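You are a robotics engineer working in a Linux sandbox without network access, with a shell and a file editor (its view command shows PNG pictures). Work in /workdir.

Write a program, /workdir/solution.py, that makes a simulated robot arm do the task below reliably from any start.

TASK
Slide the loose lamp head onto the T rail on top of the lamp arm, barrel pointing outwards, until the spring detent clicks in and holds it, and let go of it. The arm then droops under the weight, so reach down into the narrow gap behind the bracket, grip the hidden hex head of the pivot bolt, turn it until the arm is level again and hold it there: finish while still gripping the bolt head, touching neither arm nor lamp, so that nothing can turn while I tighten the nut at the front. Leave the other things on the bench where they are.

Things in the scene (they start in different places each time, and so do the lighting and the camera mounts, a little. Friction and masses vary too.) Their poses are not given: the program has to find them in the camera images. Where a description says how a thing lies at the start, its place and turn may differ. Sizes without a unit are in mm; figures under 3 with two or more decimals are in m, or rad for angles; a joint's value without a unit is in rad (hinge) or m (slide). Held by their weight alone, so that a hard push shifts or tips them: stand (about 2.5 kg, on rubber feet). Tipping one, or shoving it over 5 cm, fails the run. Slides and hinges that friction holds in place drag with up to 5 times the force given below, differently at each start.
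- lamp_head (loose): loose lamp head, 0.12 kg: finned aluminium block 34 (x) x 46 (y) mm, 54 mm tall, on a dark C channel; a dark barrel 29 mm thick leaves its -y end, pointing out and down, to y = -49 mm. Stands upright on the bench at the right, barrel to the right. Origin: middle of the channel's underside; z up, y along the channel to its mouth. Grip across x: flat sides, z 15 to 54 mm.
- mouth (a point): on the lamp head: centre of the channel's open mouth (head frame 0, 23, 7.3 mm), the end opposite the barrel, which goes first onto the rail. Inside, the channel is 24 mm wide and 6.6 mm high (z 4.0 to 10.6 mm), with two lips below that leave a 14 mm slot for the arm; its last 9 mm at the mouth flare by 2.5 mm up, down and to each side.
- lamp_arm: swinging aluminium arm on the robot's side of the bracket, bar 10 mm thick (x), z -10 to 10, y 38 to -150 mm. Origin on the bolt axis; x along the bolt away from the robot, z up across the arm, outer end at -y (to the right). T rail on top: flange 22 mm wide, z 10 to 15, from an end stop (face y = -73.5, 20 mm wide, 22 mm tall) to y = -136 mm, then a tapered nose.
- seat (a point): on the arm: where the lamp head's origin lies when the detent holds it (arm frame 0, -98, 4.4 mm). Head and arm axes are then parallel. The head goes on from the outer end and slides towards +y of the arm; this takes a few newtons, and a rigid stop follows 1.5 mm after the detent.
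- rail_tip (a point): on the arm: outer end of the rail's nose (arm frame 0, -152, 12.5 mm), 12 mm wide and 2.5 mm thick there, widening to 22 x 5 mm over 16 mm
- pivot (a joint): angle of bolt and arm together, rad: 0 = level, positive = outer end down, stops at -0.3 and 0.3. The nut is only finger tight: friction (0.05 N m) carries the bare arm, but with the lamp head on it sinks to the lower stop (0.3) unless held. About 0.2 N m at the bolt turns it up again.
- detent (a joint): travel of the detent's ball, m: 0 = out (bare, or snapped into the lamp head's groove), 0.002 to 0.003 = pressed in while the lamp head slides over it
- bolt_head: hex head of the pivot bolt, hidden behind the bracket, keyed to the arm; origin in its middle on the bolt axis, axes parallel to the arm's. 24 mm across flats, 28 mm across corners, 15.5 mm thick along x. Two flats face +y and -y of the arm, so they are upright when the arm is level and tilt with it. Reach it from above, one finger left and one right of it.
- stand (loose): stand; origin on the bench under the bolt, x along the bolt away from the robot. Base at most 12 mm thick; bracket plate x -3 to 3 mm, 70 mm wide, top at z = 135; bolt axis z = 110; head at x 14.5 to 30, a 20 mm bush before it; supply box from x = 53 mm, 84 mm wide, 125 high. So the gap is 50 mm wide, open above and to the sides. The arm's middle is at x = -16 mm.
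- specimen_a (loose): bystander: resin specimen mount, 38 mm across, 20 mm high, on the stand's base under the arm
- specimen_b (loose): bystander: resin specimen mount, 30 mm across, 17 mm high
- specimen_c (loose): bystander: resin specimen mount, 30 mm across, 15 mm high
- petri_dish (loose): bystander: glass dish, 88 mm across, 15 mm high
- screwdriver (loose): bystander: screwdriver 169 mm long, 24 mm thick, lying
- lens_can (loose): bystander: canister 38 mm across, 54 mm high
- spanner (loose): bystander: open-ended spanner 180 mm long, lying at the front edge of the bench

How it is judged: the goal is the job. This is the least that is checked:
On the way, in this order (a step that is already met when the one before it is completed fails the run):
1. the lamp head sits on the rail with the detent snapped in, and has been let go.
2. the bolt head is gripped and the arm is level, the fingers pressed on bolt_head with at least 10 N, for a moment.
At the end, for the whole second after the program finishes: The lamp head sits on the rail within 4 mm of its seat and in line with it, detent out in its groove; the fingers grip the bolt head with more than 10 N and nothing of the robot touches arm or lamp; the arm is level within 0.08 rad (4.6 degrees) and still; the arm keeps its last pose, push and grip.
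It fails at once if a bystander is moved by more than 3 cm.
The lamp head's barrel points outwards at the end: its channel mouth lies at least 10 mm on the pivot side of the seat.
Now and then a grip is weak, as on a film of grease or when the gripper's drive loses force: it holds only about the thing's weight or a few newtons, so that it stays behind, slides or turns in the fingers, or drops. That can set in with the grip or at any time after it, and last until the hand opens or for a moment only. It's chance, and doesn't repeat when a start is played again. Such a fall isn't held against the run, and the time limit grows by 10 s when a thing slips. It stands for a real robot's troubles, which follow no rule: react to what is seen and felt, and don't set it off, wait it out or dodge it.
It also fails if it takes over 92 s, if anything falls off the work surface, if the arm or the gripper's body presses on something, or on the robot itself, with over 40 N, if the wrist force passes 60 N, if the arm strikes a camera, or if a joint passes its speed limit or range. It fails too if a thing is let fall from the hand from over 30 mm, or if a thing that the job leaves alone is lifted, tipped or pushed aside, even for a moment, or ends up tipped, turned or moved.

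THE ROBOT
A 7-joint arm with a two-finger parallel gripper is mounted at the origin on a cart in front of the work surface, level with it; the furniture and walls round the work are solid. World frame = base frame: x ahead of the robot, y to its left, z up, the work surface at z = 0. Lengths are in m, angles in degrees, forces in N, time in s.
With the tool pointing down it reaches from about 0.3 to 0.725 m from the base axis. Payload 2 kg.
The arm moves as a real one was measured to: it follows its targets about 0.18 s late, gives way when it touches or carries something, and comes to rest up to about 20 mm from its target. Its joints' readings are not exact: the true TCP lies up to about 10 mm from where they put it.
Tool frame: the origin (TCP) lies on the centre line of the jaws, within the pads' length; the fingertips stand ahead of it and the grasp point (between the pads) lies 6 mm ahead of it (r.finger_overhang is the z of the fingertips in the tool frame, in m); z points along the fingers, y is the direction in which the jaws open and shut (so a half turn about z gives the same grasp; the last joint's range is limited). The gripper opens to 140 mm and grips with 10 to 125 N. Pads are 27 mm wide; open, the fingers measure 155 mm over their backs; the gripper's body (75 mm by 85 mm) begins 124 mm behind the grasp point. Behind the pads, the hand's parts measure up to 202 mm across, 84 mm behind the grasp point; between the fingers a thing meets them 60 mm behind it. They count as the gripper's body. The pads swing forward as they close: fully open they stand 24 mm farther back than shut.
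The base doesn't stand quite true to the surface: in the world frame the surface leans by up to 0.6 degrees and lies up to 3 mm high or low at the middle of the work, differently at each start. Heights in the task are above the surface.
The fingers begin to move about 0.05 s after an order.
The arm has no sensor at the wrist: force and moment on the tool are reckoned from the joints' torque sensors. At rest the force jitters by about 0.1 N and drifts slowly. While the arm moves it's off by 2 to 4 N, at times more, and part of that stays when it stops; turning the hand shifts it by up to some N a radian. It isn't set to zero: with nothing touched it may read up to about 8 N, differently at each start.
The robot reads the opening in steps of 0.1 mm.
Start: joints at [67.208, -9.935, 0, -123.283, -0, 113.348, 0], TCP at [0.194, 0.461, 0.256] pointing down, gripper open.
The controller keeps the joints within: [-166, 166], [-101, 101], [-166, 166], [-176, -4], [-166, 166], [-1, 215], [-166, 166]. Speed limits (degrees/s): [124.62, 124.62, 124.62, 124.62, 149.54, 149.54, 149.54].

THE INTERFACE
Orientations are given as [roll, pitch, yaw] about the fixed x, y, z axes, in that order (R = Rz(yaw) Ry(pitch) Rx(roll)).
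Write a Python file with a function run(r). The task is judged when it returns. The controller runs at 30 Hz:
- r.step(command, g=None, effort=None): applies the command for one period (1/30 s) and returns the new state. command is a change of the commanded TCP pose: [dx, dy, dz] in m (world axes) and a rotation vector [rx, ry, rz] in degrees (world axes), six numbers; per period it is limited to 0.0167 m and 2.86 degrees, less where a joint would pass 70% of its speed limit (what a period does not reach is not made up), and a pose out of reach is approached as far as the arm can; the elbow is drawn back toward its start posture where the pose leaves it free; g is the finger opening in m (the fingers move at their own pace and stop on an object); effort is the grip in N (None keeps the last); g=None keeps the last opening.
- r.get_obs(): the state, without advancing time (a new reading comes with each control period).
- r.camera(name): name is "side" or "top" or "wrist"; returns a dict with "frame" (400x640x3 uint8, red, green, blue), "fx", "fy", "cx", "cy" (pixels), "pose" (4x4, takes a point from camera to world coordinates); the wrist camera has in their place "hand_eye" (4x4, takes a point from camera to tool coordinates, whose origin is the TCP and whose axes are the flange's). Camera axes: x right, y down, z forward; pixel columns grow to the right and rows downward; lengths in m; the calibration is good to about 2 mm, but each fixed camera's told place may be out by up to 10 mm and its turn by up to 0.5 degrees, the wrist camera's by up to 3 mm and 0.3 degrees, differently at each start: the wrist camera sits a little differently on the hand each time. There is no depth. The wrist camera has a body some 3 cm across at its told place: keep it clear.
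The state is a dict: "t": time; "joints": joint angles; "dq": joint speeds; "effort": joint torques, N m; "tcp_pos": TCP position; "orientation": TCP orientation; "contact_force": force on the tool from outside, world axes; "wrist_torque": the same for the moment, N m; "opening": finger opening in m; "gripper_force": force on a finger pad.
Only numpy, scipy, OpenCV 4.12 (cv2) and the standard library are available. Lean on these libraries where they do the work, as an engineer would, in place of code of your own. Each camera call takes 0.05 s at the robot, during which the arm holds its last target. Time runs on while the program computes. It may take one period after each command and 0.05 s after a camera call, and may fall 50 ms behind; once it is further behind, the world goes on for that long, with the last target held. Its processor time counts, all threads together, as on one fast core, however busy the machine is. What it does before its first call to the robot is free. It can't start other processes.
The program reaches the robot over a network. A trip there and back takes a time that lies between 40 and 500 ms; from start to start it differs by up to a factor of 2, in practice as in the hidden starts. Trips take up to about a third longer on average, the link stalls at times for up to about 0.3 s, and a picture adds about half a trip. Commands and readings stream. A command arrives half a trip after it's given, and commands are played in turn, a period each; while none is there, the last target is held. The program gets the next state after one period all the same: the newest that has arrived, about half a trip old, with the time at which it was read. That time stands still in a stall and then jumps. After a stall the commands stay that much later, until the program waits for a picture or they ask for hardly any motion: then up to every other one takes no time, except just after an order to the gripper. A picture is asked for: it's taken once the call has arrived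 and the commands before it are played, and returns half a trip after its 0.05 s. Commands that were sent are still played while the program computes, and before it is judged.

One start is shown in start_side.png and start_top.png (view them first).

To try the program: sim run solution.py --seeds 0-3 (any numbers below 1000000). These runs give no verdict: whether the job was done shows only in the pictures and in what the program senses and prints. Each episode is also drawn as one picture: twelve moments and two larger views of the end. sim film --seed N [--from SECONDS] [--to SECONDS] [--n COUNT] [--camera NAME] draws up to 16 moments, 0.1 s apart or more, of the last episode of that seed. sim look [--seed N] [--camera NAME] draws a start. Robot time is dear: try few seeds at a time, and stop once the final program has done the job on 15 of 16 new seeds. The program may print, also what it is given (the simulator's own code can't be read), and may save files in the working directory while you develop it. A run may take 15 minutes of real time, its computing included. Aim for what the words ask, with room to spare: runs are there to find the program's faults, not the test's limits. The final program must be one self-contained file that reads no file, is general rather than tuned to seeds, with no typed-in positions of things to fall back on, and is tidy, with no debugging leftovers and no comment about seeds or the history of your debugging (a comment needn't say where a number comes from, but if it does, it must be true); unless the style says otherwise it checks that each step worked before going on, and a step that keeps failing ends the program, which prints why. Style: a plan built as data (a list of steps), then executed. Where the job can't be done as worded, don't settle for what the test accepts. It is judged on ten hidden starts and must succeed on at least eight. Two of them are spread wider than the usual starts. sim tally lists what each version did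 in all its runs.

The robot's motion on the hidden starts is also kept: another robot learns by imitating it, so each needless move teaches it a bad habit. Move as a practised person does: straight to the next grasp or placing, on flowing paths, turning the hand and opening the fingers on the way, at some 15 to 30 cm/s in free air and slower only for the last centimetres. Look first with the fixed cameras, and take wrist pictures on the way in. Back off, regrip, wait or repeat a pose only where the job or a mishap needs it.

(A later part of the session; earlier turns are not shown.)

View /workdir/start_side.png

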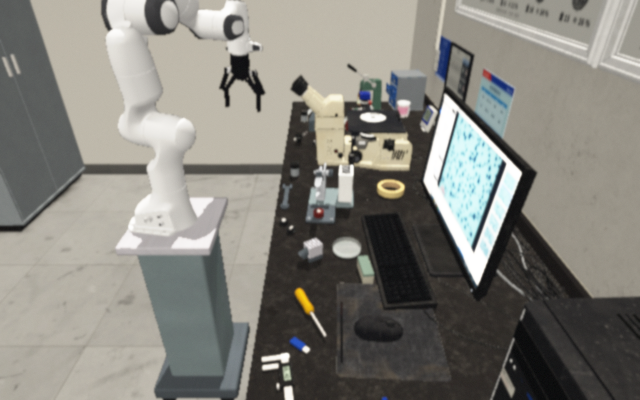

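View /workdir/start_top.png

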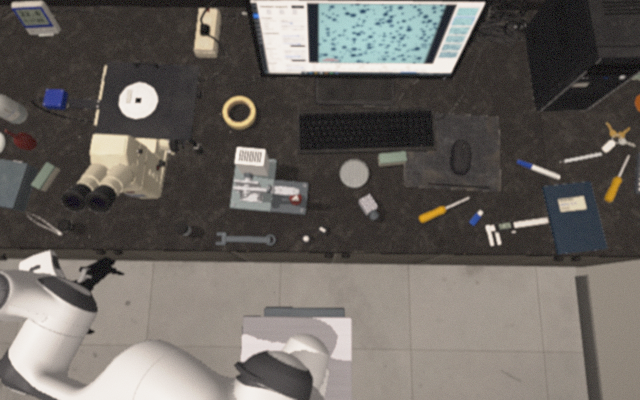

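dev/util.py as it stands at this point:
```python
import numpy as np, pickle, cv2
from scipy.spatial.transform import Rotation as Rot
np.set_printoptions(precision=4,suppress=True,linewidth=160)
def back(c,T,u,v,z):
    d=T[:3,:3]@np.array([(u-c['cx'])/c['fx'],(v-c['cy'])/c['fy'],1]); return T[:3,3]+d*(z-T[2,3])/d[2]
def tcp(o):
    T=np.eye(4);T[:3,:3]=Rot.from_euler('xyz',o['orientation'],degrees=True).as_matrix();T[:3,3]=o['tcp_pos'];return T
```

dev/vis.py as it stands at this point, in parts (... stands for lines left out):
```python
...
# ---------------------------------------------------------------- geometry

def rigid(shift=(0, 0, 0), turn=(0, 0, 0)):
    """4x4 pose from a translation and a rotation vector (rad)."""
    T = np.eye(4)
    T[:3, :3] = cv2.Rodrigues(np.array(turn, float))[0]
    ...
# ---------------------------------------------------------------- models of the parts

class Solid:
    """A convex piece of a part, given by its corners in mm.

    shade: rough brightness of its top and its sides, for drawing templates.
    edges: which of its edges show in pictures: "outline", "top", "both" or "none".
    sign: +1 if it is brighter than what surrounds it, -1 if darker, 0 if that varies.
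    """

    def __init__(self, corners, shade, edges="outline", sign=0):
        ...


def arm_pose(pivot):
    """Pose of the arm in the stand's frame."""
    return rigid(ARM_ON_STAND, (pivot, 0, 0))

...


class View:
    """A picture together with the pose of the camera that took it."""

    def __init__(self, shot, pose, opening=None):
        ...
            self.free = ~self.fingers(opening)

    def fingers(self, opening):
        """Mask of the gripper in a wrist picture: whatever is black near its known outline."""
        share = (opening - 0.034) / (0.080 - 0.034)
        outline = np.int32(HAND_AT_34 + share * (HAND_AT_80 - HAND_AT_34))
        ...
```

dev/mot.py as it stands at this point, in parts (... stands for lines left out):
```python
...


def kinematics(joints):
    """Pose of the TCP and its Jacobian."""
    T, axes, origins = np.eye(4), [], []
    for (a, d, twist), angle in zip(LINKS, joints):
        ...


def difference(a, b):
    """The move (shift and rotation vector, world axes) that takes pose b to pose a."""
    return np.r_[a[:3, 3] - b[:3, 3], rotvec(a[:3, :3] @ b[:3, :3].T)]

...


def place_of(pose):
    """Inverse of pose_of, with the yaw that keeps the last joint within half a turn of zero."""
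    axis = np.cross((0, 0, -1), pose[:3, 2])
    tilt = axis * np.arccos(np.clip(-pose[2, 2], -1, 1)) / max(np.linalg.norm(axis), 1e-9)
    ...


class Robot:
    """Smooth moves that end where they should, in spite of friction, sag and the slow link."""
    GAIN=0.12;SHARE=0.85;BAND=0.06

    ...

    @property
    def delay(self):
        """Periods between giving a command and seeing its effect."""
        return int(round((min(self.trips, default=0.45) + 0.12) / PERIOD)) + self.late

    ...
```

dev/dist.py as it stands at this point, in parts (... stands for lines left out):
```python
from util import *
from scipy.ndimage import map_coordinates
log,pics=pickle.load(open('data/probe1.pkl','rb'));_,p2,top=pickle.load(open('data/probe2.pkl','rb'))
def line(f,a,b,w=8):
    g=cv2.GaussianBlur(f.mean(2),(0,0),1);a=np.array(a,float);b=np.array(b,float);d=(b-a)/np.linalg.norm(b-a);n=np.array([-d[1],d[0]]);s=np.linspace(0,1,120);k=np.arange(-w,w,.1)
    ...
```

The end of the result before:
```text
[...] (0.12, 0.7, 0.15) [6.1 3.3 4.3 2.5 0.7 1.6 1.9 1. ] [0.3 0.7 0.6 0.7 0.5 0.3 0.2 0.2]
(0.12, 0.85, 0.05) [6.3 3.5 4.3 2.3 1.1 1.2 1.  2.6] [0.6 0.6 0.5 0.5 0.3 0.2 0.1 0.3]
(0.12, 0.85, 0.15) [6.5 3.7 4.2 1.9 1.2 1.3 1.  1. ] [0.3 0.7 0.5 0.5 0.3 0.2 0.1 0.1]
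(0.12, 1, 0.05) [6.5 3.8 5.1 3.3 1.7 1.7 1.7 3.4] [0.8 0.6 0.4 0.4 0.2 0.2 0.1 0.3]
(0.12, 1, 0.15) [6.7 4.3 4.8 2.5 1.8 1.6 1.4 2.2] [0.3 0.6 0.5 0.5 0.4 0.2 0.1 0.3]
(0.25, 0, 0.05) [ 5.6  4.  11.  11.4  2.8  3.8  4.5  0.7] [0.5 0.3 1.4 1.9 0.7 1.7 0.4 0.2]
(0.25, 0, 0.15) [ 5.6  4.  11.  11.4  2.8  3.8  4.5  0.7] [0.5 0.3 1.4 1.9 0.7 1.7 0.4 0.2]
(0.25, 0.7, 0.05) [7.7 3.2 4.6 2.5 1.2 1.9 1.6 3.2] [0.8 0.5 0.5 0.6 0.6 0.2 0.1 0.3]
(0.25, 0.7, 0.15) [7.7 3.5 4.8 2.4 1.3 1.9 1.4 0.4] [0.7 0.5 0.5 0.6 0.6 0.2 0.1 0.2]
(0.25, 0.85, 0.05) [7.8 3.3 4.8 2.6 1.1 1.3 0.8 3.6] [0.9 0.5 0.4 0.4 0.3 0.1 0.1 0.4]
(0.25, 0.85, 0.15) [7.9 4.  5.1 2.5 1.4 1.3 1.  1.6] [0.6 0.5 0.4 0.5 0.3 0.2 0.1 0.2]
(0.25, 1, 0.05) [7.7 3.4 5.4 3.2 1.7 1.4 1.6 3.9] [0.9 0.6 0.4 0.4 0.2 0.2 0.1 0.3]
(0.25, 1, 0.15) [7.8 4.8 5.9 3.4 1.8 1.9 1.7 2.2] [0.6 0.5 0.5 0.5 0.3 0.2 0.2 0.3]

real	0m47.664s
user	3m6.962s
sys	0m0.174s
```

```bash
cd /workdir; cat > solution.py <<'E'
"""Slide the lamp head onto the lamp arm's rail, then level the arm by its bolt head and hold it.

The parts are found by fitting simple solid models to the pictures: roughly in the top camera,
exactly in the wrist camera. The job is the list of steps in PLAN, at the end of the file.
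"""
from collections import Counter

import cv2
import numpy as np
from scipy.ndimage import map_coordinates
from scipy.spatial import ConvexHull
from scipy.spatial.transform import Rotation

MM = 1e-3


# ---------------------------------------------------------------- geometry

def rigid(shift=(0, 0, 0), turn=(0, 0, 0)):
    """4x4 pose from a translation and a rotation vector (rad)."""
    T = np.eye(4)
    T[:3, :3] = cv2.Rodrigues(np.array(turn, float))[0]
    T[:3, 3] = shift
    return T


def about(point, x):
    """The small move x (shift, rotation vector) that turns about this point."""
    return rigid(point + x[:3], x[3:6]) @ rigid(-point)


def apply(T, points):
    return points @ T[:3, :3].T + T[:3, 3]


def difference(a, b):
    """The move (shift and rotation vector, world axes) that takes pose b to pose a."""
    return np.r_[a[:3, 3] - b[:3, 3], Rotation.from_matrix(a[:3, :3] @ b[:3, :3].T).as_rotvec()]


def moved(pose, move):
    return about(pose[:3, 3], move) @ pose


def yawed(pose, angle):
    return moved(pose, np.r_[0, 0, 0, 0, 0, angle])


def raised(pose, height):
    return rigid((0, 0, height)) @ pose


def heading(pose):
    return np.arctan2(pose[1, 0], pose[0, 0])


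def wrap(angle):
    return (angle + np.pi) % (2 * np.pi) - np.pi


def best(results):
    return max(results, key=lambda result: result[0])


# ---------------------------------------------------------------- models of the parts

class Solid:
    """A convex piece of a part, given by its corners in mm.

    shade: rough brightness of its top and of its sides, for drawing it.
    edges: which of its edges show well in pictures: "outline", "top", "both" or "none".
    sign: +1 if it is brighter than what surrounds it, -1 if darker, 0 if that varies.
    """

    def __init__(self, corners, shade, edges="outline", sign=0):
        self.corners = np.array(corners, float) * MM
        self.shade, self.kind, self.sign = shade, edges, sign
        planes = ConvexHull(self.corners).equations
        self.planes = planes[np.unique(planes.round(6) + 0.0, axis=0, return_index=True)[1]]
        self.on_face = abs(self.corners @ self.planes[:, :3].T + self.planes[:, 3]).T < 1e-6
        self.middles = np.array([self.corners[on].mean(0) for on in self.on_face])
        self.edges = []
        for i in range(len(self.planes) if edges != "none" else 0):
            for j in range(i):
                ends = self.corners[self.on_face[i] & self.on_face[j]]
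                if len(ends) == 2 and np.linalg.norm(ends[0] - ends[1]) > 2 * MM:
                    upper, lower = (i, j) if self.planes[i, 2] > self.planes[j, 2] else (j, i)
                    self.edges.append((ends[0], ends[1], upper, lower))

    def hides(self, eye, points):
        """Which of the points lie in this solid or behind it, seen from the eye."""
        outside = self.planes[:, :3] @ eye + self.planes[:, 3] - 0.3 * MM
        rate = (points - eye) @ self.planes[:, :3].T
        cross = -outside / np.where(rate == 0, 1e-12, rate)
        return np.where(rate < 0, cross, 0).max(1) < np.where(rate >= 0, cross, 1).min(1)


def box(x, y, z):
    return [(a, b, c) for a in x for b in y for c in z]


def prism(start, end, radius, sides=12):
    """Corners of a regular prism that has a flat to either side."""
    start, end = np.array(start, float), np.array(end, float)
    axis = (end - start) / np.linalg.norm(end - start)
    across = np.cross(axis, (0, 0, 1))
    across /= np.linalg.norm(across)
    angles = (np.arange(sides)[:, None] + 0.5) * 2 * np.pi / sides
    ring = radius * (np.cos(angles) * across + np.sin(angles) * np.cross(axis, across))
    return np.vstack([start + ring, end + ring])


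# Each part in its own frame. Sizes are the task's or were measured in wrist pictures.
STAND = [
    Solid(box((-57, 108.4), (-63, 63.3), (2, 10.5)), (0.5, 0.3), "top", 1),         # base
    Solid(box((-57, 43.2), (-170.7, -63), (2, 9.5)), (0.3, 0.2), "top", 1),         # base under the arm
    Solid(prism((-36, 0, 110), (14.5, 0, 110), 13), (0.6, 0.6), "none"),            # nut and bush
    Solid(box((-3, 3), (-35, 35), (12, 135)), (0.9, 0.4), "both"),                  # bracket
    Solid(box((53, 102.5), (-42, 42), (12, 125)), (1.0, 0.5), "both"),              # supply box and its vents
    *(Solid(box((61, 95.2), (y - 1.7, y + 1.7), (125, 126)), (0.2, 0.2), "outline", -1)
      for y in 7.56 * np.arange(-4, 5)),
]
ARM = [
    Solid(box((-5, 5), (-150, 38), (-10, 10)), (0.9, 0.5), "both"),                 # bar
    Solid(box((-11, 11), (-136, -74), (10, 15)), (1.0, 0.6), "top", 1),             # rail and its nose
    Solid(box((-11, 11), (-136,), (10, 15)) + box((-6, 6), (-153.2,), (11.25, 13.75)), (1.0, 0.9), "top", 1),
    Solid(box((-10, 10), (-74, -64.5), (10, 32)), (0.3, 0.15)),                     # end stop
    Solid(prism((30.5, 0, 0), (46, 0, 0), 13.86, 6), (0.25, 0.2)),                  # bolt head
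]
HEAD = [
    Solid(box((-17, 17), (-23, 23), (0, 15)), (0.15, 0.15), "none"),                # channel
    Solid(prism((0, -22, 36), (0, -39, 21), 14.5), (0.25, 0.25)),                   # barrel
    Solid(box((-17, 17), (-23, 23), (15, 44)), (0.7, 0.55), "outline", 1),          # block
    Solid(box((-13, 13), (23, 24), (24, 44)), (0.0, 0.0), "outline", -1),           # black panel over the mouth
    *(Solid(box((x - 1.3, x + 1.3), (-23, 23), (44, 54)), (1.0, 0.55), "top", 1)    # fins
      for x in np.linspace(-15.7, 15.7, 6)),
]

HEAD_WIDTH, BOLT_WIDTH = 34 * MM, 24 * MM
HEAD_TOP = np.array([0, 0, 54]) * MM
RAIL_MIDDLE = np.array([-16, -120, 125]) * MM       # in the stand's frame, with the arm level
BOLT = np.array([26, 0, 110]) * MM                  # where the pads take the bolt head, in the stand's frame
SEAT, AT_NOSE, AT_BALL = -98 * MM, -175 * MM, -124 * MM     # y of the head on the arm
DROOP = 0.3


def arm_pose(pivot):
    """Pose of the arm in the stand's frame."""
    return rigid(np.array([-16, 0, 110]) * MM, (pivot, 0, 0))


def on_rail(y):
    """Pose of the head in the arm's frame, its channel centred on the rail."""
    return rigid((0, y, 5.2 * MM))


# ---------------------------------------------------------------- pictures

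# Outline of the gripper in the wrist picture (pixels) with the jaws 34 and 80 mm apart.
HAND_AT_34 = np.array([(101, 400), (160, 360), (252, 260), (291, 255), (291, 239), (306, 237), (309, 218),
                       (320, 218), (320, 270), (338, 322), (350, 357), (401, 357), (391, 298), (370, 255),
                       (370, 218), (380, 218), (405, 250), (458, 256), (640, 376), (640, 400)])
HAND_AT_80 = np.array([(93, 400), (120, 378), (195, 265), (238, 262), (238, 244), (261, 241), (275, 220),
                       (285, 220), (282, 272), (311, 322), (330, 356), (441, 356), (439, 303), (405, 257),
                       (406, 220), (416, 220), (454, 254), (511, 261), (640, 366), (640, 400)])
GLARE = (-0.18, 0.35)       # px by which an edge seems shifted to its dark side: any edge, and more if overexposed


class View:
    """A picture together with the pose of the camera that took it."""

    def __init__(self, shot, pose, opening=None):
        self.eye, self.axes, self.inverse = pose[:3, 3], pose[:3, :3], np.linalg.inv(pose)
        self.focal = np.array([shot["fx"], shot["fy"]])
        self.centre = np.array([shot["cx"], shot["cy"]])
        self.frame = shot["frame"]
        self.grey = self.frame.astype(np.float32) @ np.float32([0.2, 0.3, 0.5])
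        self.free = np.ones(self.grey.shape, bool) if opening is None else ~self.fingers(opening)
        soft = cv2.GaussianBlur(np.log(self.grey + 25), (0, 0), 1.0)
        self.slopes = [cv2.Sobel(soft, cv2.CV_32F, dx, 1 - dx, scale=1 / 8) * self.free for dx in (1, 0)]

    def fingers(self, opening):
        """Mask of the gripper in a wrist picture: whatever is black near its known outline."""
        outline = np.int32(HAND_AT_34 + (opening / MM - 34) / (80 - 34) * (HAND_AT_80 - HAND_AT_34))
        near = cv2.dilate(cv2.fillPoly(np.zeros(self.grey.shape, np.uint8), [outline], 1), np.ones((17, 17)))
        smooth = cv2.medianBlur(self.frame.max(2), 5)
        black = smooth < np.median(smooth[-25:, 300:420]) + 32
        return cv2.dilate(near & black, np.ones((5, 5))) > 0

    def metal(self):
        """The picture's brightness with coloured things dimmed."""
        high, low = (pick(self.frame, axis=2).astype(np.float32) for pick in (np.max, np.min))
        return (self.grey - 1.5 * (high - low - 0.15 * self.grey).clip(0)).clip(np.percentile(self.grey[::4], 20))

    def project(self, points):
        p = apply(self.inverse, points)
        return p[..., :2] / p[..., 2:] * self.focal + self.centre

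    def dragged(self, pose, point, shift):
        """The pose moved level, so that this point of it shifts in the picture by so many pixels."""
        point = apply(pose, point)
        ray = self.axes @ np.append((self.project(point) + shift - self.centre) / self.focal, 1)
        return rigid(self.eye + ray * (point[2] - self.eye[2]) / ray[2] - point) @ pose

    def shows(self, pixels):
        u, v = np.rint(pixels).astype(int).T
        h, w = self.free.shape
        return (u > 3) & (u < w - 4) & (v > 3) & (v < h - 4) & self.free[v.clip(0, h - 1), u.clip(0, w - 1)]


def corners(solids):
    return np.vstack([solid.corners for solid in solids])


def draw(view, placed, margin=4):
    """A rough drawing of the parts [(solids, pose)] as the view would show them, and its first pixel."""
    faces = []
    for solids, pose in placed:
        for solid in solids:
            pixels = view.project(apply(pose, solid.corners))
            top = solid.on_face[(solid.planes[:, :3] @ pose[2, :3]).argmax()]
            faces += [(pixels, solid.shade[1]), (pixels[top], solid.shade[0])]
    every = np.vstack([pixels for pixels, _ in faces])
    first = np.floor(every.min(0)) - margin
    size = (np.ceil(every.max(0)) + margin - first).astype(int)
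    canvas = np.zeros(4 * size[::-1], np.float32)
    for pixels, shade in faces:
        cv2.fillConvexPoly(canvas, cv2.convexHull(np.int32(4 * (pixels - first + 0.5))), shade)
    return cv2.GaussianBlur(cv2.resize(canvas, size, interpolation=cv2.INTER_AREA), (0, 0), 0.8), first


def match_drawing(view, image, placed, reach):
    """Slide a drawing of the parts over the image, reach pixels each way: (likeness, pose of the first part)."""
    drawing, first = draw(view, placed)
    low = np.maximum(first - reach, 0).astype(int)
    high = np.maximum(first + reach + drawing.shape[::-1], 0).astype(int)
    area = image[low[1]:high[1], low[0]:high[0]]
    solids, pose = placed[0]
    if area.shape[0] < drawing.shape[0] or area.shape[1] < drawing.shape[1]:
        return 0.0, pose
    likeness = cv2.matchTemplate(area, drawing, cv2.TM_CCOEFF_NORMED)
    contrast = cv2.matchTemplate(area, drawing - drawing.mean(), cv2.TM_CCORR) / (drawing.var() * drawing.size)
    _, score, _, at = cv2.minMaxLoc(likeness * (contrast / 70).clip(0, 1))
    return score, view.dragged(pose, corners(solids).mean(0), low + at - first)


def edge_points(view, solids, pose, blockers=(), spacing=3.0):
    """Points on the visible edges of a part, which the blockers [(solids, pose)] may hide.

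    Returns the points in the part's frame, their edges' outward normals in the picture and
    the expected signs of the contrast.
    """
    eye = apply(np.linalg.inv(pose), view.eye)
    rows = []
    for k, solid in enumerate(solids):
        facing = solid.planes[:, :3] @ eye + solid.planes[:, 3] > 0
        for a, b, upper, lower in solid.edges:
            outline = facing[upper] != facing[lower]
            rim = facing[upper] and solid.planes[upper, 2] > 0.99
            if (outline and solid.kind != "top") or (rim and solid.kind != "outline"):
                rows.append((a, b, solid.middles[upper if facing[upper] else lower], solid.middles[lower],
                             solid.kind == "both" and not outline, solid.sign if outline else 1, k))
    a, b, inside, flank, crease, sign, owner = map(np.array, zip(*rows))
    pa, pb, inside, flank = (view.project(apply(pose, p)) for p in (a, b, inside, flank))
    length = np.linalg.norm(pb - pa, axis=1)
    normal = (pb - pa) @ [[0, 1], [-1, 0]] / length[:, None].clip(1e-6)
    normal *= np.sign(((pa - inside) * normal).sum(1))[:, None]
    merges_with_outline = crease & (abs(((flank - pa) * normal).sum(1)) < 1.5)
    count = np.where((length > 2.5) & ~merges_with_outline, ((length - 2) // spacing).clip(1, 200), 0).astype(int)
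    edge = np.repeat(np.arange(len(a)), count)
    along = (np.arange(len(edge)) - (np.cumsum(count) - count)[edge] + 1) / (count[edge] + 1)
    points = a[edge] + along[:, None] * (b - a)[edge]
    seen = view.shows(view.project(apply(pose, points)))
    for k, solid in enumerate(solids):
        seen &= ~solid.hides(eye, points) | (owner[edge] == k)
    for others, their_pose in blockers:
        into = np.linalg.inv(their_pose)
        for solid in others:
            seen &= ~solid.hides(apply(into, view.eye), apply(into @ pose, points))
    return points[seen], normal[edge[seen]], sign[edge[seen]]


def match_edges(view, solids, pose, reach, blockers=(), spacing=4.0):
    """Slide a part's edges over the picture's, reach pixels each way: (share that meet, pose)."""
    points, normals, signs = edge_points(view, solids, pose, blockers, spacing)
    if len(points) == 0:
        return 0.0, pose
    across, down = (np.arange(-n, n + 1) for n in np.broadcast_to(reach, 2))
    h, w = view.grey.shape
    u, v = np.rint(view.project(apply(pose, points))).astype(int).T[..., None, None]
    at = (v + down[:, None]).clip(0, h - 1) * w + (u + across).clip(0, w - 1)
    gx, gy = (slope.take(at) for slope in view.slopes)
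    nx, ny, signs = np.float32([*normals.T, signs])[..., None, None]
    drop = -(gx * nx + gy * ny)
    drop = np.where(signs == 0, abs(drop), drop * signs) - 0.5 * abs(gx * ny - gy * nx)
    _, score, _, (col, row) = cv2.minMaxLoc(np.tanh(drop.clip(0) / 0.06).sum(0))
    return score / (len(points) + 10), view.dragged(pose, points.mean(0), (across[col], down[row]))


def find_edges(view, pixels, normals, signs, reach):
    """Look across each edge of the model for the picture's: its offset (px), contrast and brightness."""
    steps = np.arange(-reach - 1.5, reach + 1.6, 0.5)
    tangents = normals @ [[0, 1], [-1, 0]]
    at = (pixels[:, None, None] + steps[:, None, None] * normals[:, None, None]
          + np.array([-0.8, 0, 0.8])[:, None] * tangents[:, None, None])
    profile = map_coordinates(view.grey, [at[..., 1], at[..., 0]], order=1, mode="nearest").mean(2)
    drop = (profile[:, :-4] + profile[:, 1:-3] - profile[:, 3:-1] - profile[:, 4:]) / 2
    strength = np.where(signs[:, None] == 0, abs(drop), drop * signs[:, None])
    left, mid, right = strength[:, :-2], strength[:, 1:-1], strength[:, 2:]
    merit = np.sqrt(mid.clip(0)) * ((mid >= left) & (mid > right)) * np.exp(-0.5 * (steps[3:-3] / reach) ** 2)
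    n, k = np.arange(len(pixels)), merit.argmax(1)
    bend = (left - 2 * mid + right)[n, k].clip(None, -1e-6)
    offset = steps[3:-3][k] + (0.25 * (left - right)[n, k] / bend).clip(-0.5, 0.5)
    return offset, np.where(merit[n, k] > 0, drop[n, k + 1], 0), np.maximum(profile[n, k], profile[n, k + 6])


def fit(view, parts, place, start, sigma, blockers=(), reaches=(3, 2, 1.5, 1.5)):
    """Fit the edges of the parts to the picture, to a fraction of a pixel.

    place(x) gives their poses for the parameters x, which are believed to be zero within
    sigma. The glare is fitted with them. Returns x and, for each part, the share of its edge
    points that found an edge.
    """
    n = len(start)
    x, belief, weight = np.r_[start, GLARE], np.r_[np.zeros(n), GLARE], np.r_[sigma, 0.1, 0.15] ** -2.0
    for reach in reaches:
        placed = list(zip(parts, place(x[:n])))
        points, normals, signs = zip(*(edge_points(view, *part, [*placed[:k], *placed[k + 1:], *blockers])
                                       for k, part in enumerate(placed)))
        normals, signs = np.concatenate(normals), np.concatenate(signs)
        here, *nudged = (np.vstack([view.project(apply(*pair)) for pair in zip(place(x[:n] + nudge), points)])
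                         for nudge in [0, *(1e-5 * np.eye(n))])
        offset, contrast, bright = find_edges(view, here, normals, signs, reach)
        J = np.column_stack([((there - here) * normals).sum(1) / 1e-5 for there in nudged]
                            + [np.sign(contrast), np.sign(contrast) * ((bright - 225) / 25).clip(0, 1)])
        offset = offset - J[:, n:] @ x[n:]
        trust = ((abs(contrast) - 5) / 25).clip(0, 1) / 0.5 ** 2
        step = np.zeros(n + 2)
        for scale in (reach, reach / 2, reach / 4, reach / 4):
            w = trust / (1 + ((offset - J @ step) / scale) ** 2) ** 2
            step = np.linalg.solve(J.T @ (w[:, None] * J) + np.diag(weight),
                                   J.T @ (w * offset) + weight * (belief - x))
        x = x + step
    good = (abs(offset - J @ step) < 0.7) & (abs(contrast) > 8)
    return x[:n], [g.sum() / (len(g) + 10) for g in np.split(good, np.cumsum([len(p) for p in points])[:-1])]


# ---------------------------------------------------------------- finding the parts

BENCH_TILES = [(0.5, y, 0) for y in (-0.45, -0.15, 0.15, 0.45)]     # the bench is searched tile by tile


def survey_stand(view):
    """Rough pose of the stand, anywhere on the bench: (likeness, pose)."""
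    def attempt(pose, reach):
        return match_drawing(view, view.grey, [(STAND, pose), (ARM, pose @ arm_pose(0))], reach)

    _, pose = best(attempt(rigid(tile, (0, 0, yaw)), 60)
                   for tile in BENCH_TILES for yaw in np.radians(range(-40, 41, 10)))
    return best(attempt(yawed(pose, turn), 8) for turn in np.radians(range(-8, 9, 2)))


def survey_head(view, stand):
    """Rough pose of the head, anywhere on the bench: (likeness, pose)."""
    image = view.metal()
    cv2.fillConvexPoly(image, cv2.convexHull(np.int32(view.project(apply(stand, corners(STAND))))),
                       float(image.min()))

    def attempt(pose, reach, step):
        return best(match_drawing(view, image, [(HEAD, yawed(pose, turn))], reach)
                    for turn in np.radians(range(0, 360, step)))

    rough = sorted((attempt(rigid(tile), 55, 30) for tile in BENCH_TILES), key=lambda result: -result[0])
    return best(attempt(pose, 5, 10) for _, pose in rough[:2])


def locate_head(view, guess):
    """Exact pose of the head standing on the bench near the guess: (quality, pose)."""
    image = view.metal()
    _, rough = best(match_drawing(view, image, [(HEAD, yawed(guess, turn))], 60)
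                    for turn in np.radians([-10, 0, 10, 90, 180, 270]))
    results = []
    for flip in (0, np.pi):
        _, pose = best(match_edges(view, HEAD, yawed(rough, flip + turn), 3) for turn in np.radians(range(-12, 13, 3)))
        x, (share,) = fit(view, [HEAD], lambda x: [pose @ about(HEAD_TOP, x)], np.zeros(6),
                          [0.01, 0.01, 0.006, 0.01, 0.01, 0.1])
        pose = pose @ about(HEAD_TOP, x)
        results.append((match_drawing(view, image, [(HEAD, pose)], 1)[0] + 0.1 * share, share, pose))
    return best(results)[1:]


def locate_held(view, guess):
    """Exact pose of the head between the fingers, where it may have slid or turned: (quality, pose)."""
    def attempt(start, reach, sigma):
        _, start = match_edges(view, HEAD, start, reach, spacing=3)
        x, (share,) = fit(view, [HEAD], lambda x: [start @ about(HEAD_TOP, x)], np.zeros(6), sigma)
        return share, start @ about(HEAD_TOP, x)

    return attempt(guess, (7, 14), [0.004, 0.004, 0.004, 0.03, 0.008, 0.015])


def acquire_stand(view, guess, blockers):
    """Pose of the stand and angle of the arm from a rough guess of the pose alone."""
    plain = [solid for solid in STAND if solid.sign >= 0]
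    _, stand = best(match_edges(view, plain, yawed(guess, turn), 30, [*blockers, (ARM, guess @ arm_pose(0))], 7)
                    for turn in np.radians([-2, 0, 2]))
    x, _ = fit(view, [STAND], lambda x: [stand @ about(RAIL_MIDDLE, x)], np.zeros(6),
               [0.01, 0.01, 0.008, 0.012, 0.012, 0.03], [*blockers, (ARM, stand @ arm_pose(0))], (4, 3, 2))
    stand = stand @ about(RAIL_MIDDLE, x)
    _, pivot = best((match_edges(view, ARM, stand @ arm_pose(pivot), 3, blockers)[0], pivot)
                    for pivot in np.linspace(-DROOP, DROOP, 25))
    return stand, pivot


def locate_stand(view, stand, pivot, sigma, blockers):
    """Refine the stand's pose and the arm's angle: (quality for stand and arm, pose, angle)."""
    def place(x):
        pose = stand @ about(RAIL_MIDDLE, x)
        return [pose, pose @ arm_pose(pivot + x[6])]

    x, shares = fit(view, [STAND, ARM], place, np.zeros(7), sigma, blockers, (5, 3, 2, 1.5, 1.5))
    return shares, place(x)[0], pivot + x[6]


def locate_lamp(view, stand, pivots):
    """Refine the stand's pose with the head on the arm: (quality for stand, arm and head, pose, angle, head's y)."""
    plain = [solid for solid in STAND if solid.sign >= 0]
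    arm = stand @ arm_pose(np.mean(pivots))
    _, stand = match_edges(view, plain, stand, 14, [(ARM, arm), (HEAD, arm @ on_rail(SEAT))], 5)
    x, _ = fit(view, [STAND], lambda x: [stand @ about(BOLT, x)], np.zeros(6), [0.005] * 3 + [0.012] * 3,
               [(ARM, stand @ arm_pose(np.mean(pivots)))], (4, 3, 2))
    stand = stand @ about(BOLT, x)

    def place(x):
        pose = stand @ about(BOLT, x)
        return [pose, pose @ arm_pose(x[6]), pose @ arm_pose(x[6]) @ rigid((0, SEAT + x[7], 4.4 * MM))]

    def likeness(pivot, slid):
        _, arm, head = place(np.r_[np.zeros(6), pivot, slid])
        return match_edges(view, HEAD, head, 1)[0] + match_edges(view, ARM, arm, 1, [(HEAD, head)])[0], pivot, slid

    _, pivot, _ = best(likeness(pivot, 0) for pivot in pivots)
    _, pivot, slid = best(likeness(pivot, slid) for slid in np.arange(-40, 3, 3) * MM)
    x, shares = fit(view, [STAND, ARM, HEAD], place, np.r_[np.zeros(6), pivot, slid], [0.003] * 3 + [0.008] * 3 + [1, 1])
    return shares, place(x)[0], x[6], SEAT + x[7]


# ---------------------------------------------------------------- the robot

PERIOD = 1 / 30
LINKS = [(0, 0.333, 0), (0, 0, -1), (0, 0.316, 1), (0.0825, 0, 1), (-0.0825, 0.384, -1), (0, 0, 1), (0.088, 0, 1)]
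TOOL_LENGTH = 0.3259
START_JOINTS = np.radians([67.208, -9.935, 0, -123.283, 0, 113.348, 0])
JOINT_STEPS = 0.62 * np.radians([124.62] * 4 + [149.54] * 3) * PERIOD
TURN_RATE, ACCELERATION = np.radians(70), 0.8

# The robot behaves as springs and dampers, in the joints and near the wrist, with dry friction
# and a little sag in the joints. The values were fitted to logged moves.
JOINT_SPRING = np.array([40, 30, 50, 25, 35, 25, 10.0])
JOINT_DAMPER = np.array([4.5, 5.3, 4.5, 4.2, 2.3, 0.9, 0.8])
WRIST_SPRING, WRIST_DAMPER, WRIST_OFFSET = np.repeat([288, 10.7], 3), np.repeat([15, 1.07], 3), 0.21
FRICTION = np.array([0.75, 1.0, 0.57, 0.94, 0.79, 0.58, 0.42])
SAG, SAG_WEIGHT = np.array([0, -0.46, 0, 0.03, 0, -0.23, 0]), 1.9

FRICTION_SHARE, FRICTION_BAND = 0.85, np.radians(0.15)      # making up for all of it would hunt
TRIM_GAIN = 0.1
TRIM_SLACK, TRIM_LIMIT = np.repeat([0.2 * MM, np.radians(0.08)], 3), np.repeat([12 * MM, np.radians(2.5)], 3)
LEVER = np.repeat([1, 0.2], 3)      # weighs a turn (rad) against a shift (m)


def kinematics(joints):
    """Pose of the TCP and its Jacobian."""
    T, axes, origins = np.eye(4), [], []
    for (a, d, twist), angle in zip(LINKS, joints):
        c, s, flat = np.cos(angle), np.sin(angle), 1 - abs(twist)
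        T = T @ [[c, -s, 0, a], [s * flat, c * flat, -twist, -twist * d],
                 [s * twist, c * twist, flat, flat * d], [0, 0, 0, 1]]
        axes.append(T[:3, 2])
        origins.append(T[:3, 3])
    T = T @ rigid((0, 0, TOOL_LENGTH))
    return T, np.vstack([np.cross(axes, T[:3, 3] - np.array(origins)).T, np.transpose(axes)])


def pose_of(place):
    """Tool pose from a place: x, y, z, tilt from the vertical about world x and y, yaw."""
    return rigid(place[:3], (place[3], place[4], 0)) @ rigid(turn=(0, 0, place[5])) @ rigid(turn=(np.pi, 0, 0))


def place_of(pose):
    """Inverse of pose_of, with the yaw that keeps the last joint within half a turn of zero."""
    axis = np.cross((0, 0, -1), pose[:3, 2])
    tilt = axis * np.arccos(np.clip(-pose[2, 2], -1, 1)) / max(np.linalg.norm(axis), 1e-9)
    bearing = np.arctan2(pose[1, 3], pose[0, 3])
    return np.r_[pose[:3, 3], tilt[:2], bearing + wrap(heading(rigid(turn=-tilt) @ pose) - bearing)]


class Robot:
    """Smooth moves that end where they should, in spite of friction, sag and the slow link."""

    def __init__(self, r):
        self.r, self.state = r, r.get_obs()
        self.command = kinematics(START_JOINTS)[0]
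        self.joints = np.radians(self.state["joints"])      # the posture aimed at
        self.aim, self.place = self.pose, place_of(self.pose)
        self.trim = np.zeros(6)         # learnt correction of the pose
        self.sliding = np.zeros(7)      # which way each joint last moved, from -1 to 1
        self.load = np.zeros(6)         # force and moment that the tool is to bear or exert
        self.history = [(self.aim, self.trim, np.zeros(6))]
        self.trips, self.late = [], 0
        self.jaws = {}

    @property
    def pose(self):
        return kinematics(np.radians(self.state["joints"]))[0]

    @property
    def delay(self):
        """Periods between giving a command and seeing its effect."""
        return round((min(self.trips, default=0.45) + 0.12) / PERIOD) + self.late

    def set_jaws(self, opening, effort=None):
        self.jaws = {"g": opening, "effort": effort}

    def send(self, target):
        """Command one period's move towards the target, no more than the controller will take."""
        move = difference(target, self.command)
        joint_move = np.linalg.pinv(kinematics(self.joints)[1]) @ move
        move /= max(1, np.linalg.norm(move[:3]) / 0.016, np.linalg.norm(move[3:]) / np.radians(2.8),
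                    max(abs(joint_move) / JOINT_STEPS))
        self.command = moved(self.command, move)
        before = self.state["t"]
        self.state = self.r.step(np.r_[move[:3], np.degrees(move[3:])], **self.jaws)
        self.jaws = {}
        if self.state["t"] == before:
            self.late = min(self.late + 1, 10)

    def learn(self, firmness):
        """Update the trim from how far the tool is from where it was meant to be one delay ago."""
        wanted, trim, velocity = self.history[max(-self.delay, -len(self.history))]
        pace = max(np.linalg.norm(v * LEVER) for _, _, v in self.history[-self.delay - 6:][:12])
        error = difference(wanted, self.pose)
        mistiming = (error * LEVER) @ (velocity * LEVER) / (np.linalg.norm(velocity * LEVER) ** 2 + 1e-9)
        error -= velocity * np.clip(mistiming, -0.08, 0.08)
        error -= error.clip(-TRIM_SLACK, TRIM_SLACK)
        self.trim = self.trim + TRIM_GAIN * firmness * (trim + error - self.trim) / (1 + (pace / 0.06) ** 2)
        self.trim = self.trim.clip(-TRIM_LIMIT, TRIM_LIMIT)

    def track(self, place, firmness=1.0):
        """Go to this place in one period: the command leads by what friction, damping, sag and load take away."""
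        wanted = pose_of(place)
        velocity = difference(wanted, pose_of(self.place)) / PERIOD
        self.learn(firmness)
        aim = moved(wanted, self.trim)
        here, J = kinematics(self.joints)
        inverse = np.linalg.pinv(J)
        elbow = (np.eye(7) - inverse @ J) @ (np.radians(self.state["joints"]) - self.joints)
        self.joints = self.joints + inverse @ difference(aim, here) + 0.05 * elbow
        turn = inverse @ difference(aim, self.aim)
        self.sliding = (self.sliding + (turn / FRICTION_BAND).clip(-0.4, 0.4)).clip(-1, 1)
        self.aim, self.place = aim, place
        self.history.append((wanted, self.trim, velocity))

        Jw = np.vstack([J[:3] - np.cross(J[3:].T, WRIST_OFFSET * here[:3, 2]).T, J[3:]])
        spring = np.diag(JOINT_SPRING) + Jw.T @ (WRIST_SPRING[:, None] * Jw)
        damper = np.diag(JOINT_DAMPER) + Jw.T @ (WRIST_DAMPER[:, None] * Jw)
        torque = (damper @ inverse @ velocity + FRICTION_SHARE * FRICTION * self.sliding
                  + SAG + SAG_WEIGHT * Jw[2] + J.T @ self.load)
        self.send(moved(aim, J @ np.linalg.solve(spring, torque)))

    def path(self, *legs):
        """The places, one a period, of a flowing path. Each leg: (pose, top speed, share that the next overlaps)."""
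        strokes, start, at = [], 0.0, self.place
        for pose, speed, overlap in legs:
            stroke = place_of(pose) - at
            length, angle = np.linalg.norm(stroke[:3]), np.linalg.norm(stroke[3:])
            duration = max(np.pi / 2 * max(length / speed, angle / TURN_RATE), np.sqrt(5 * length / ACCELERATION), 0.3)
            strokes.append((start, duration, stroke))
            start, at = start + duration * (1 - overlap), at + stroke
        times = np.arange(1, np.ceil(max(t + d for t, d, _ in strokes) / PERIOD) + 1)[:, None] * PERIOD
        return self.place + sum(stroke * np.sin(np.pi / 2 * ((times - t) / d).clip(0, 1)) ** 2
                                for t, d, stroke in strokes)

    def move(self, *legs):
        for place in self.path(*legs):
            self.track(place)

    def hold(self, seconds, firmness=1.0):
        for _ in range(round(seconds / PERIOD)):
            self.track(self.place, firmness)

    def close(self, effort):
        """Close the jaws and wait until they have stopped."""
        self.set_jaws(0.0, effort)
        self.hold((self.delay - 2) * PERIOD, 0.5)
        seen = {}
        for _ in range(60):
            self.track(self.place, 0.0)
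            seen[self.state["t"]] = self.state["opening"]
            if len(seen) > 4 and np.ptp(list(seen.values())[-4:]) < 0.3 * MM:
                break

    def look(self, name="wrist"):
        """Take a picture; for the wrist camera the tool first gets a moment to come to rest."""
        for _ in range(6 if name == "wrist" else 0):
            self.send(self.command)
        before = self.state["t"]
        shot = self.r.camera(name)
        self.state = self.r.get_obs()
        waited = self.state["t"] - before - 0.07
        self.trips.append(waited / 1.5 if before > 0 else waited)
        self.history, self.late = [(*self.history[-1][:2], np.zeros(6))], 0
        if name == "wrist":
            return View(shot, self.pose @ shot["hand_eye"], self.state["opening"])
        return View(shot, shot["pose"])


# ---------------------------------------------------------------- the job

FAST, BRISK, SLOW = 0.30, 0.16, 0.05        # top speeds, m/s
HEAD_GRIP, BOLT_GRIP, HEAD_WEIGHT = 80, 70, 1.2
GRASP_HEIGHT = 44 * MM      # of the TCP on the head: the fingertips stay above the channel
WRIST_RANGE = np.radians(152)


class Mishap(Exception):
    """A step did not work. The plan goes on from the step named, or else from the step's own fallback."""

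    def __init__(self, why, resume=None):
        super().__init__(why)
        self.resume = resume


def check(ok, why, resume=None):
    if not ok:
        raise Mishap(why, resume)


def grasp(side):
    """Tool pose in the head's frame: side +1 has the camera over the mouth, -1 over the barrel."""
    return pose_of(np.array([0, 0, GRASP_HEIGHT, 0, 0, -side * np.pi / 2]))


def side_for(head):
    """Over the mouth the camera sees the rail best; the other side is for when the wrist can't turn so far."""
    bearing = np.arctan2(head[1, 3], head[0, 3])
    turn = place_of(head @ grasp(1))[5] - bearing
    return 1 if -WRIST_RANGE < turn < np.radians(130) else -1


class Job:
    """What is known about the parts, and the steps that work on them."""

    def __init__(self, r):
        self.robot = Robot(r)
        self.stand, self.pivot = None, 0.0
        self.head = None            # pose of the head while it is not held
        self.held = None            # its pose in the tool frame while it is
        self.side = 1
        self.jaw_centre = 0.0       # tool y at which the wrist camera sees the middle of the jaws

    @property
    def arm(self):
        return self.stand @ arm_pose(self.pivot)

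    def tool_for(self, y):
        """Tool pose that puts the held head at this y along the rail."""
        return self.arm @ on_rail(y) @ np.linalg.inv(self.held)

    def head_on_arm(self):
        return np.linalg.inv(self.arm) @ self.robot.pose @ self.held

    def tool_at_bolt(self, pivot, height=0.0):
        """Tool pose with the pads on the flats of the bolt head, or this far back from there."""
        return (self.stand @ rigid(BOLT, (pivot, 0, 0))
                @ pose_of(np.array([0, self.jaw_centre, 6 * MM + height, 0, 0, 0])))

    def gripping(self, width):
        state = self.robot.state
        return abs(state["opening"] - width) < 3.5 * MM and state["gripper_force"] > 20

    def see_held(self, view):
        tool = self.robot.pose
        quality, head = locate_held(view, tool @ self.held)
        check(quality > 0.3, "the lamp head is not seen in the fingers")
        self.held = np.linalg.inv(tool) @ head
        self.jaw_centre = apply(self.held, HEAD_TOP)[1]
        return [(HEAD, head)]

    def survey(self):
        view = self.robot.look("top")
        likeness, self.stand = survey_stand(view)
        check(likeness > 0.7, "the stand is not seen")
        likeness, self.head = survey_head(view, self.stand)
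        check(likeness > 0.7, "the lamp head is not seen")

    def approach_head(self):
        robot = self.robot
        robot.set_jaws(0.095)
        over = raised(self.head @ grasp(side_for(self.head)), 0.085)
        robot.move((raised(over, 0.11), FAST, 0.3), (over, BRISK, 0))
        quality, head = locate_head(robot.look(), self.head)
        check(quality > 0.3, "the lamp head is not seen from above")
        self.stand = rigid(head[:3, 3] - self.head[:3, 3]) @ self.stand
        self.head = head

    def grip_head(self):
        robot = self.robot
        self.side = side_for(self.head)
        goal = self.head @ grasp(self.side)
        robot.set_jaws(0.062)
        robot.move((raised(goal, 0.05), BRISK, 0.45), (goal, 0.10, 0))
        robot.close(HEAD_GRIP)
        check(self.gripping(HEAD_WIDTH), "no firm grip on the lamp head")
        offset = (np.linalg.inv(robot.pose) @ self.head)[:3, 3]
        self.held = np.linalg.inv(grasp(self.side))
        self.held[[0, 2], 3] = offset[[0, 2]]

    def carry_to_rail(self):
        robot = self.robot
        goal = raised(self.tool_for(AT_NOSE - 0.035), 0.025)
        if self.side < 0:
            goal = yawed(goal, np.radians(-115))
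        robot.load[2] = HEAD_WEIGHT
        robot.move((raised(pose_of(robot.place), 0.10), 0.2, 0.65), (goal, 0.25, 0))
        view = robot.look()
        check(self.gripping(HEAD_WIDTH), "the lamp head has slipped")
        head = self.see_held(view)
        stand, pivot = acquire_stand(view, self.stand, head)
        quality, self.stand, self.pivot = locate_stand(view, stand, pivot, [0.005] * 3 + [0.01] * 3 + [0.1], head)
        check(min(quality) > 0.35, "the rail is not seen")

    def line_up(self):
        robot = self.robot
        robot.move((self.tool_for(AT_NOSE - (0.014 if self.side > 0 else 0.028)), 0.08, 0))
        robot.hold(0.2)
        view = robot.look()
        head = self.see_held(view)
        height = 0.003 if self.side > 0 else 0.0005
        quality, self.stand, self.pivot = locate_stand(
            view, self.stand, self.pivot, [0.004, 0.004, height, 0.004, 0.004, 0.006, 0.006], head)
        check(quality[1] > 0.3, "the rail is not seen")

    def slide_on(self):
        robot = self.robot
        along = self.arm[:3, 1]
        rest = robot.state["contact_force"]
        into_arm = np.linalg.inv(self.arm)

        def push(force):
            lever = (robot.pose[:3, :3] @ apply(self.held, np.array([0, 0, 7 * MM])))
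            robot.load = np.r_[force * along + (0, 0, HEAD_WEIGHT), np.cross(lever, force * along)]

        now = (into_arm @ pose_of(robot.place) @ self.held)[1, 3]
        for place in robot.path((self.tool_for(now + 2 * MM), 0.02, 0.7), (self.tool_for(SEAT + 1.5 * MM), SLOW, 0)):
            y = (into_arm @ pose_of(place) @ self.held)[1, 3]
            push(np.interp(y, [AT_BALL - 5 * MM, AT_BALL + 5 * MM], [0, 2]))
            robot.track(place)
        for force in np.linspace(2, 6, 45):
            push(force)
            robot.track(robot.place, 0.3)
            if (rest - robot.state["contact_force"]) @ along > 8:
                break
        for force in np.linspace(force, 0, 9):
            push(force)
            robot.track(robot.place, 0.0)
        view = robot.look()
        head = self.see_held(view)
        if self.side > 0:
            _, self.stand, self.pivot = locate_stand(view, self.stand, self.pivot, [0.002] * 3 + [0.004] * 3 + [0.03], head)
        check(self.head_on_arm()[1, 3] > SEAT - 2 * MM, "the lamp head has not reached its seat")

    def let_go(self):
        robot = self.robot
        robot.set_jaws(0.052)
        robot.load = np.zeros(6)
        robot.trim = np.zeros(6)
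        robot.hold(0.3, 0.0)
        self.held = None

    def approach_bolt(self):
        robot = self.robot
        robot.move((raised(pose_of(robot.place), 0.045), BRISK, 0.5), (self.tool_at_bolt(DROOP, 0.06), 0.2, 0))
        quality, self.stand, self.pivot, y = locate_lamp(robot.look(), self.stand, np.linspace(-0.1, DROOP, 17))
        check(quality[0] > 0.35, "the stand is not seen")
        check(quality[2] > 0.2 and abs(y - SEAT) < 3 * MM, "the lamp head is not on its seat")

    def grip_bolt(self):
        robot = self.robot
        robot.move((self.tool_at_bolt(self.pivot, 0.045), 0.08, 0.5), (self.tool_at_bolt(self.pivot), 0.08, 0))
        robot.close(BOLT_GRIP)
        check(self.gripping(BOLT_WIDTH), "no firm grip on the bolt head")

    def level_arm(self):
        robot = self.robot
        axis = self.stand[:3, 0]
        robot.load[3:] = -0.2 * axis
        robot.move((self.tool_at_bolt(0), 0.02, 0))
        robot.hold(0.8)
        quality, self.stand, self.pivot, y = locate_lamp(robot.look(), self.stand, np.linspace(-0.1, 0.1, 9))
        check(abs(self.pivot) < 0.04, "the arm is not level")
        check(self.gripping(BOLT_WIDTH), "no firm grip on the bolt head")


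# Each step checks its own outcome: (name, action, step to go on from after a mishap).
PLAN = [
    ("survey", Job.survey, "survey"),
    ("approach head", Job.approach_head, None),
    ("grip head", Job.grip_head, None),
    ("carry to rail", Job.carry_to_rail, None),
    ("line up", Job.line_up, None),
    ("slide on", Job.slide_on, None),
    ("let go", Job.let_go, None),
    ("approach bolt", Job.approach_bolt, None),
    ("grip bolt", Job.grip_bolt, None),
    ("level arm", Job.level_arm, None),
]
TRIES = 3


def run(r):
    job, failures, index = Job(r), Counter(), 0
    names = [name for name, _, _ in PLAN]
    while index < len(PLAN):
        name, action, fallback = PLAN[index]
        try:
            action(job)
            index += 1
        except Mishap as mishap:
            failures[name] += 1
            resume = mishap.resume or fallback
            if resume is None or failures[name] >= TRIES:
                print(f"Giving up at '{name}': {mishap}.")
                return
            print(f"'{name}': {mishap}; going on from '{resume}'.")
            index = names.index(resume)
    print(f"Done: the lamp head is seated and the arm is held {np.degrees(job.pivot):+.1f} degrees from level.")
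E
cat > dev/tail.py <<'E'


# ======== development recorder
import pickle as _pk, time as _tm
_LOG=[];_PICS=[];_EV=[];_run=run;_J=[]
_send=Robot.send
def _s(self,t):
    _send(self,t);_LOG.append(dict(place=self.place.copy(),cmd=self.command,trim=self.trim.copy(),sl=self.sliding.copy(),load=self.load.copy(),delay=self.delay,s=self.state,step=_EV[-1][0]))
Robot.send=_s
class _R:
    def __init__(s,r): s.r=r;s.step=r.step;s.get_obs=r.get_obs
    def camera(s,n):
        c=s.r.camera(n);j=_J[0];_PICS.append(dict(c,obs=s.r.get_obs(),name=n,step=_EV[-1][0],n=len(_LOG),pre={k:v for k,v in vars(j).items() if k!='robot'}));return c
def _fmt(v):
    if isinstance(v,np.ndarray) and v.shape==(4,4): d=difference(v,np.eye(4));return '<%s %s>'%((d[:3]*1e3).round(1),np.degrees(d[3:]).round(1))
    if isinstance(v,(tuple,list)): return '('+', '.join(map(_fmt,v))+')'
    return '%.4g'%v if isinstance(v,(float,np.floating)) else str(v)
def _spy(n):
    f=globals()[n]
    def g(*a,**k):
        o=f(*a,**k);print('     ',n,_fmt(o));return o
    globals()[n]=g
for _n in list(globals()):
    if _n.startswith(('survey_','locate_','acquire_')): _spy(_n)
def _wrap(n,f):
    def g(j):
        _J[:]=[j];_EV.append((n,len(_LOG)))
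        try: return f(j)
        finally:
            s=j.robot.state;print('%5.1f %s open %.1f gf %.0f F %s'%(s['t'],n,s['opening']*1e3,s['gripper_force'],s['contact_force'].round(1)),'held '+_fmt(j.held[:3,3]*1e3)+' on arm '+_fmt(j.head_on_arm()) if j.held is not None else '')
            _PICS[-1].setdefault('post',{k:v for k,v in vars(j).items() if k!='robot'})
    return g
PLAN=[(p[0],_wrap(p[0],p[1]),*p[2:]) for p in PLAN]
def run(r):
    np.set_printoptions(precision=2,suppress=True,linewidth=200)
    try: _run(_R(r))
    finally:
        fn='/workdir/dev/data/run_%d_%04d.pkl'%(_TAG,int(abs(_PICS[0]['pose'][:3,3].sum())*1e6)%10000);_pk.dump((_LOG,_PICS,_EV),open(fn,'wb'));print(fn,'trip %.2f'%min(_J[0].robot.trips))
E
cat > dev/go.sh <<'E'
#!/bin/bash
# usage: go.sh TAG SEEDS [extra python appended]
cd /workdir; (cat solution.py; echo "_TAG=$1"; cat dev/tail.py; [ -n "$3" ] && cat $3) > dev/rec.py; sim run dev/rec.py --seeds $2
E
chmod +x dev/go.sh; cd dev; cat > t3.py <<'E'
import sys;sys.path.insert(0,'/workdir')
from util import *
from solution import *
import time
_,p1=pickle.load(open('data/probe1.pkl','rb'));_,p2,top=pickle.load(open('data/probe2.pkl','rb'))
V=lambda c:View(c,tcp(c['obs'])@c['hand_eye'],c['obs']['opening'])
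f=lambda T:(T[:3,3]*1e3,np.degrees(difference(T,np.eye(4))[3:]))
for s,ps,ih,iss in (('s1',p1,(8,9,12),(4,6)),('s0',p2,(1,),(2,3))):
    c=pickle.load(open(f'data/{s}.pkl','rb'))['top'];v=View(c,c['pose']);a,S=survey_stand(v);b,H=survey_head(v,S);print(a,f(S),b,f(H))
    for i in ih:
        for k in (0,np.pi): t=time.time();q,h=locate_head(V(ps[i]),yawed(H,k));print(q,f(h),time.time()-t)
    S=rigid(h[:3,3]-H[:3,3])@S;print(f(S))
    for i in iss:
        t=time.time();v=V(ps[i]);st,pv=acquire_stand(v,S,[]);q,st,p=locate_stand(v,st,pv,[0.005] * 3 + [0.01] * 3 + [0.1],[]);print(q,f(st),pv,p,time.time()-t)
E
python3 t3.py
```

```text
0.9272538423538208 (array([521.6455, 201.8526,  -0.    ]), array([0., 0., 8.])) 0.9753302931785583 (array([ 495.1771, -380.9209,   -0.    ]), array([  0.,   0., 120.]))
0.8841201716738197 (array([ 501.4416, -404.3164,    5.5348]), array([ -0.0996,   0.3465, 117.8869])) 0.06870365142822266
0.8841201716738197 (array([ 501.4416, -404.3164,    5.5348]), array([ -0.0996,   0.3465, 117.8869])) 0.06531548500061035
0.9003436426116839 (array([ 502.2131, -402.8272,    5.7398]), array([ -0.0583,   0.5478, 118.1215])) 0.0729060173034668
0.9003436426116839 (array([ 502.2131, -402.8272,    5.7398]), array([ -0.0583,   0.5478, 118.1215])) 0.07361412048339844
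0.8623188405797102 (array([ 507.4184, -402.0124,    5.2817]), array([ -0.3114,   0.3436, 117.8038])) 0.07448363304138184
0.8623188405797102 (array([ 507.4184, -402.0124,    5.2817]), array([ -0.3114,   0.3436, 117.8038])) 0.07481026649475098
(array([533.8868, 180.7612,   5.2817]), array([0., 0., 8.]))
[np.float64(0.932), np.float64(0.6928571428571428)] (array([535.8479, 181.4075,   1.4965]), array([-0.9145, -0.8013,  7.0365])) -0.025000000000000022 -0.0783806866339006 0.10930323600769043
[np.float64(0.7634069400630915), np.float64(0.6851851851851852)] (array([535.255 , 182.6579,  -0.2998]), array([-0.7576, -0.7486,  7.2977])) -0.07500000000000001 -0.08631854590770263 0.10719823837280273
0.9373555779457092 (array([563.6705, 201.023 ,  -0.    ]), array([ 0.,  0., -8.])) 0.9853901863098145 (array([ 483.7576, -269.248 ,   -0.    ]), array([  0.,   0., -20.]))
0.6086956521739131 (array([ 480.7415, -275.6997,    4.9207]), array([ -0.1717,  -0.1215, -23.9559])) 0.07574629783630371
0.6086956521739131 (array([ 480.7415, -275.6997,    4.9207]), array([ -0.1717,  -0.1215, -23.9559])) 0.07896137237548828
(array([560.6544, 194.5714,   4.9207]), array([ 0.,  0., -8.]))
[np.float64(0.8287937743190662), np.float64(0.8130841121495327)] (array([564.2079, 191.6514,   4.3955]), array([-0.2829, -1.2212, -8.8685])) 0.07499999999999996 -0.007251198132998016 0.10069084167480469
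[np.float64(0.9028776978417267), np.float64(0.7044334975369458)] (array([565.0544, 191.7561,   6.3481]), array([-0.6626, -1.2794, -9.1484])) -0.025000000000000022 -0.013794945272991199 0.12828898429870605
```

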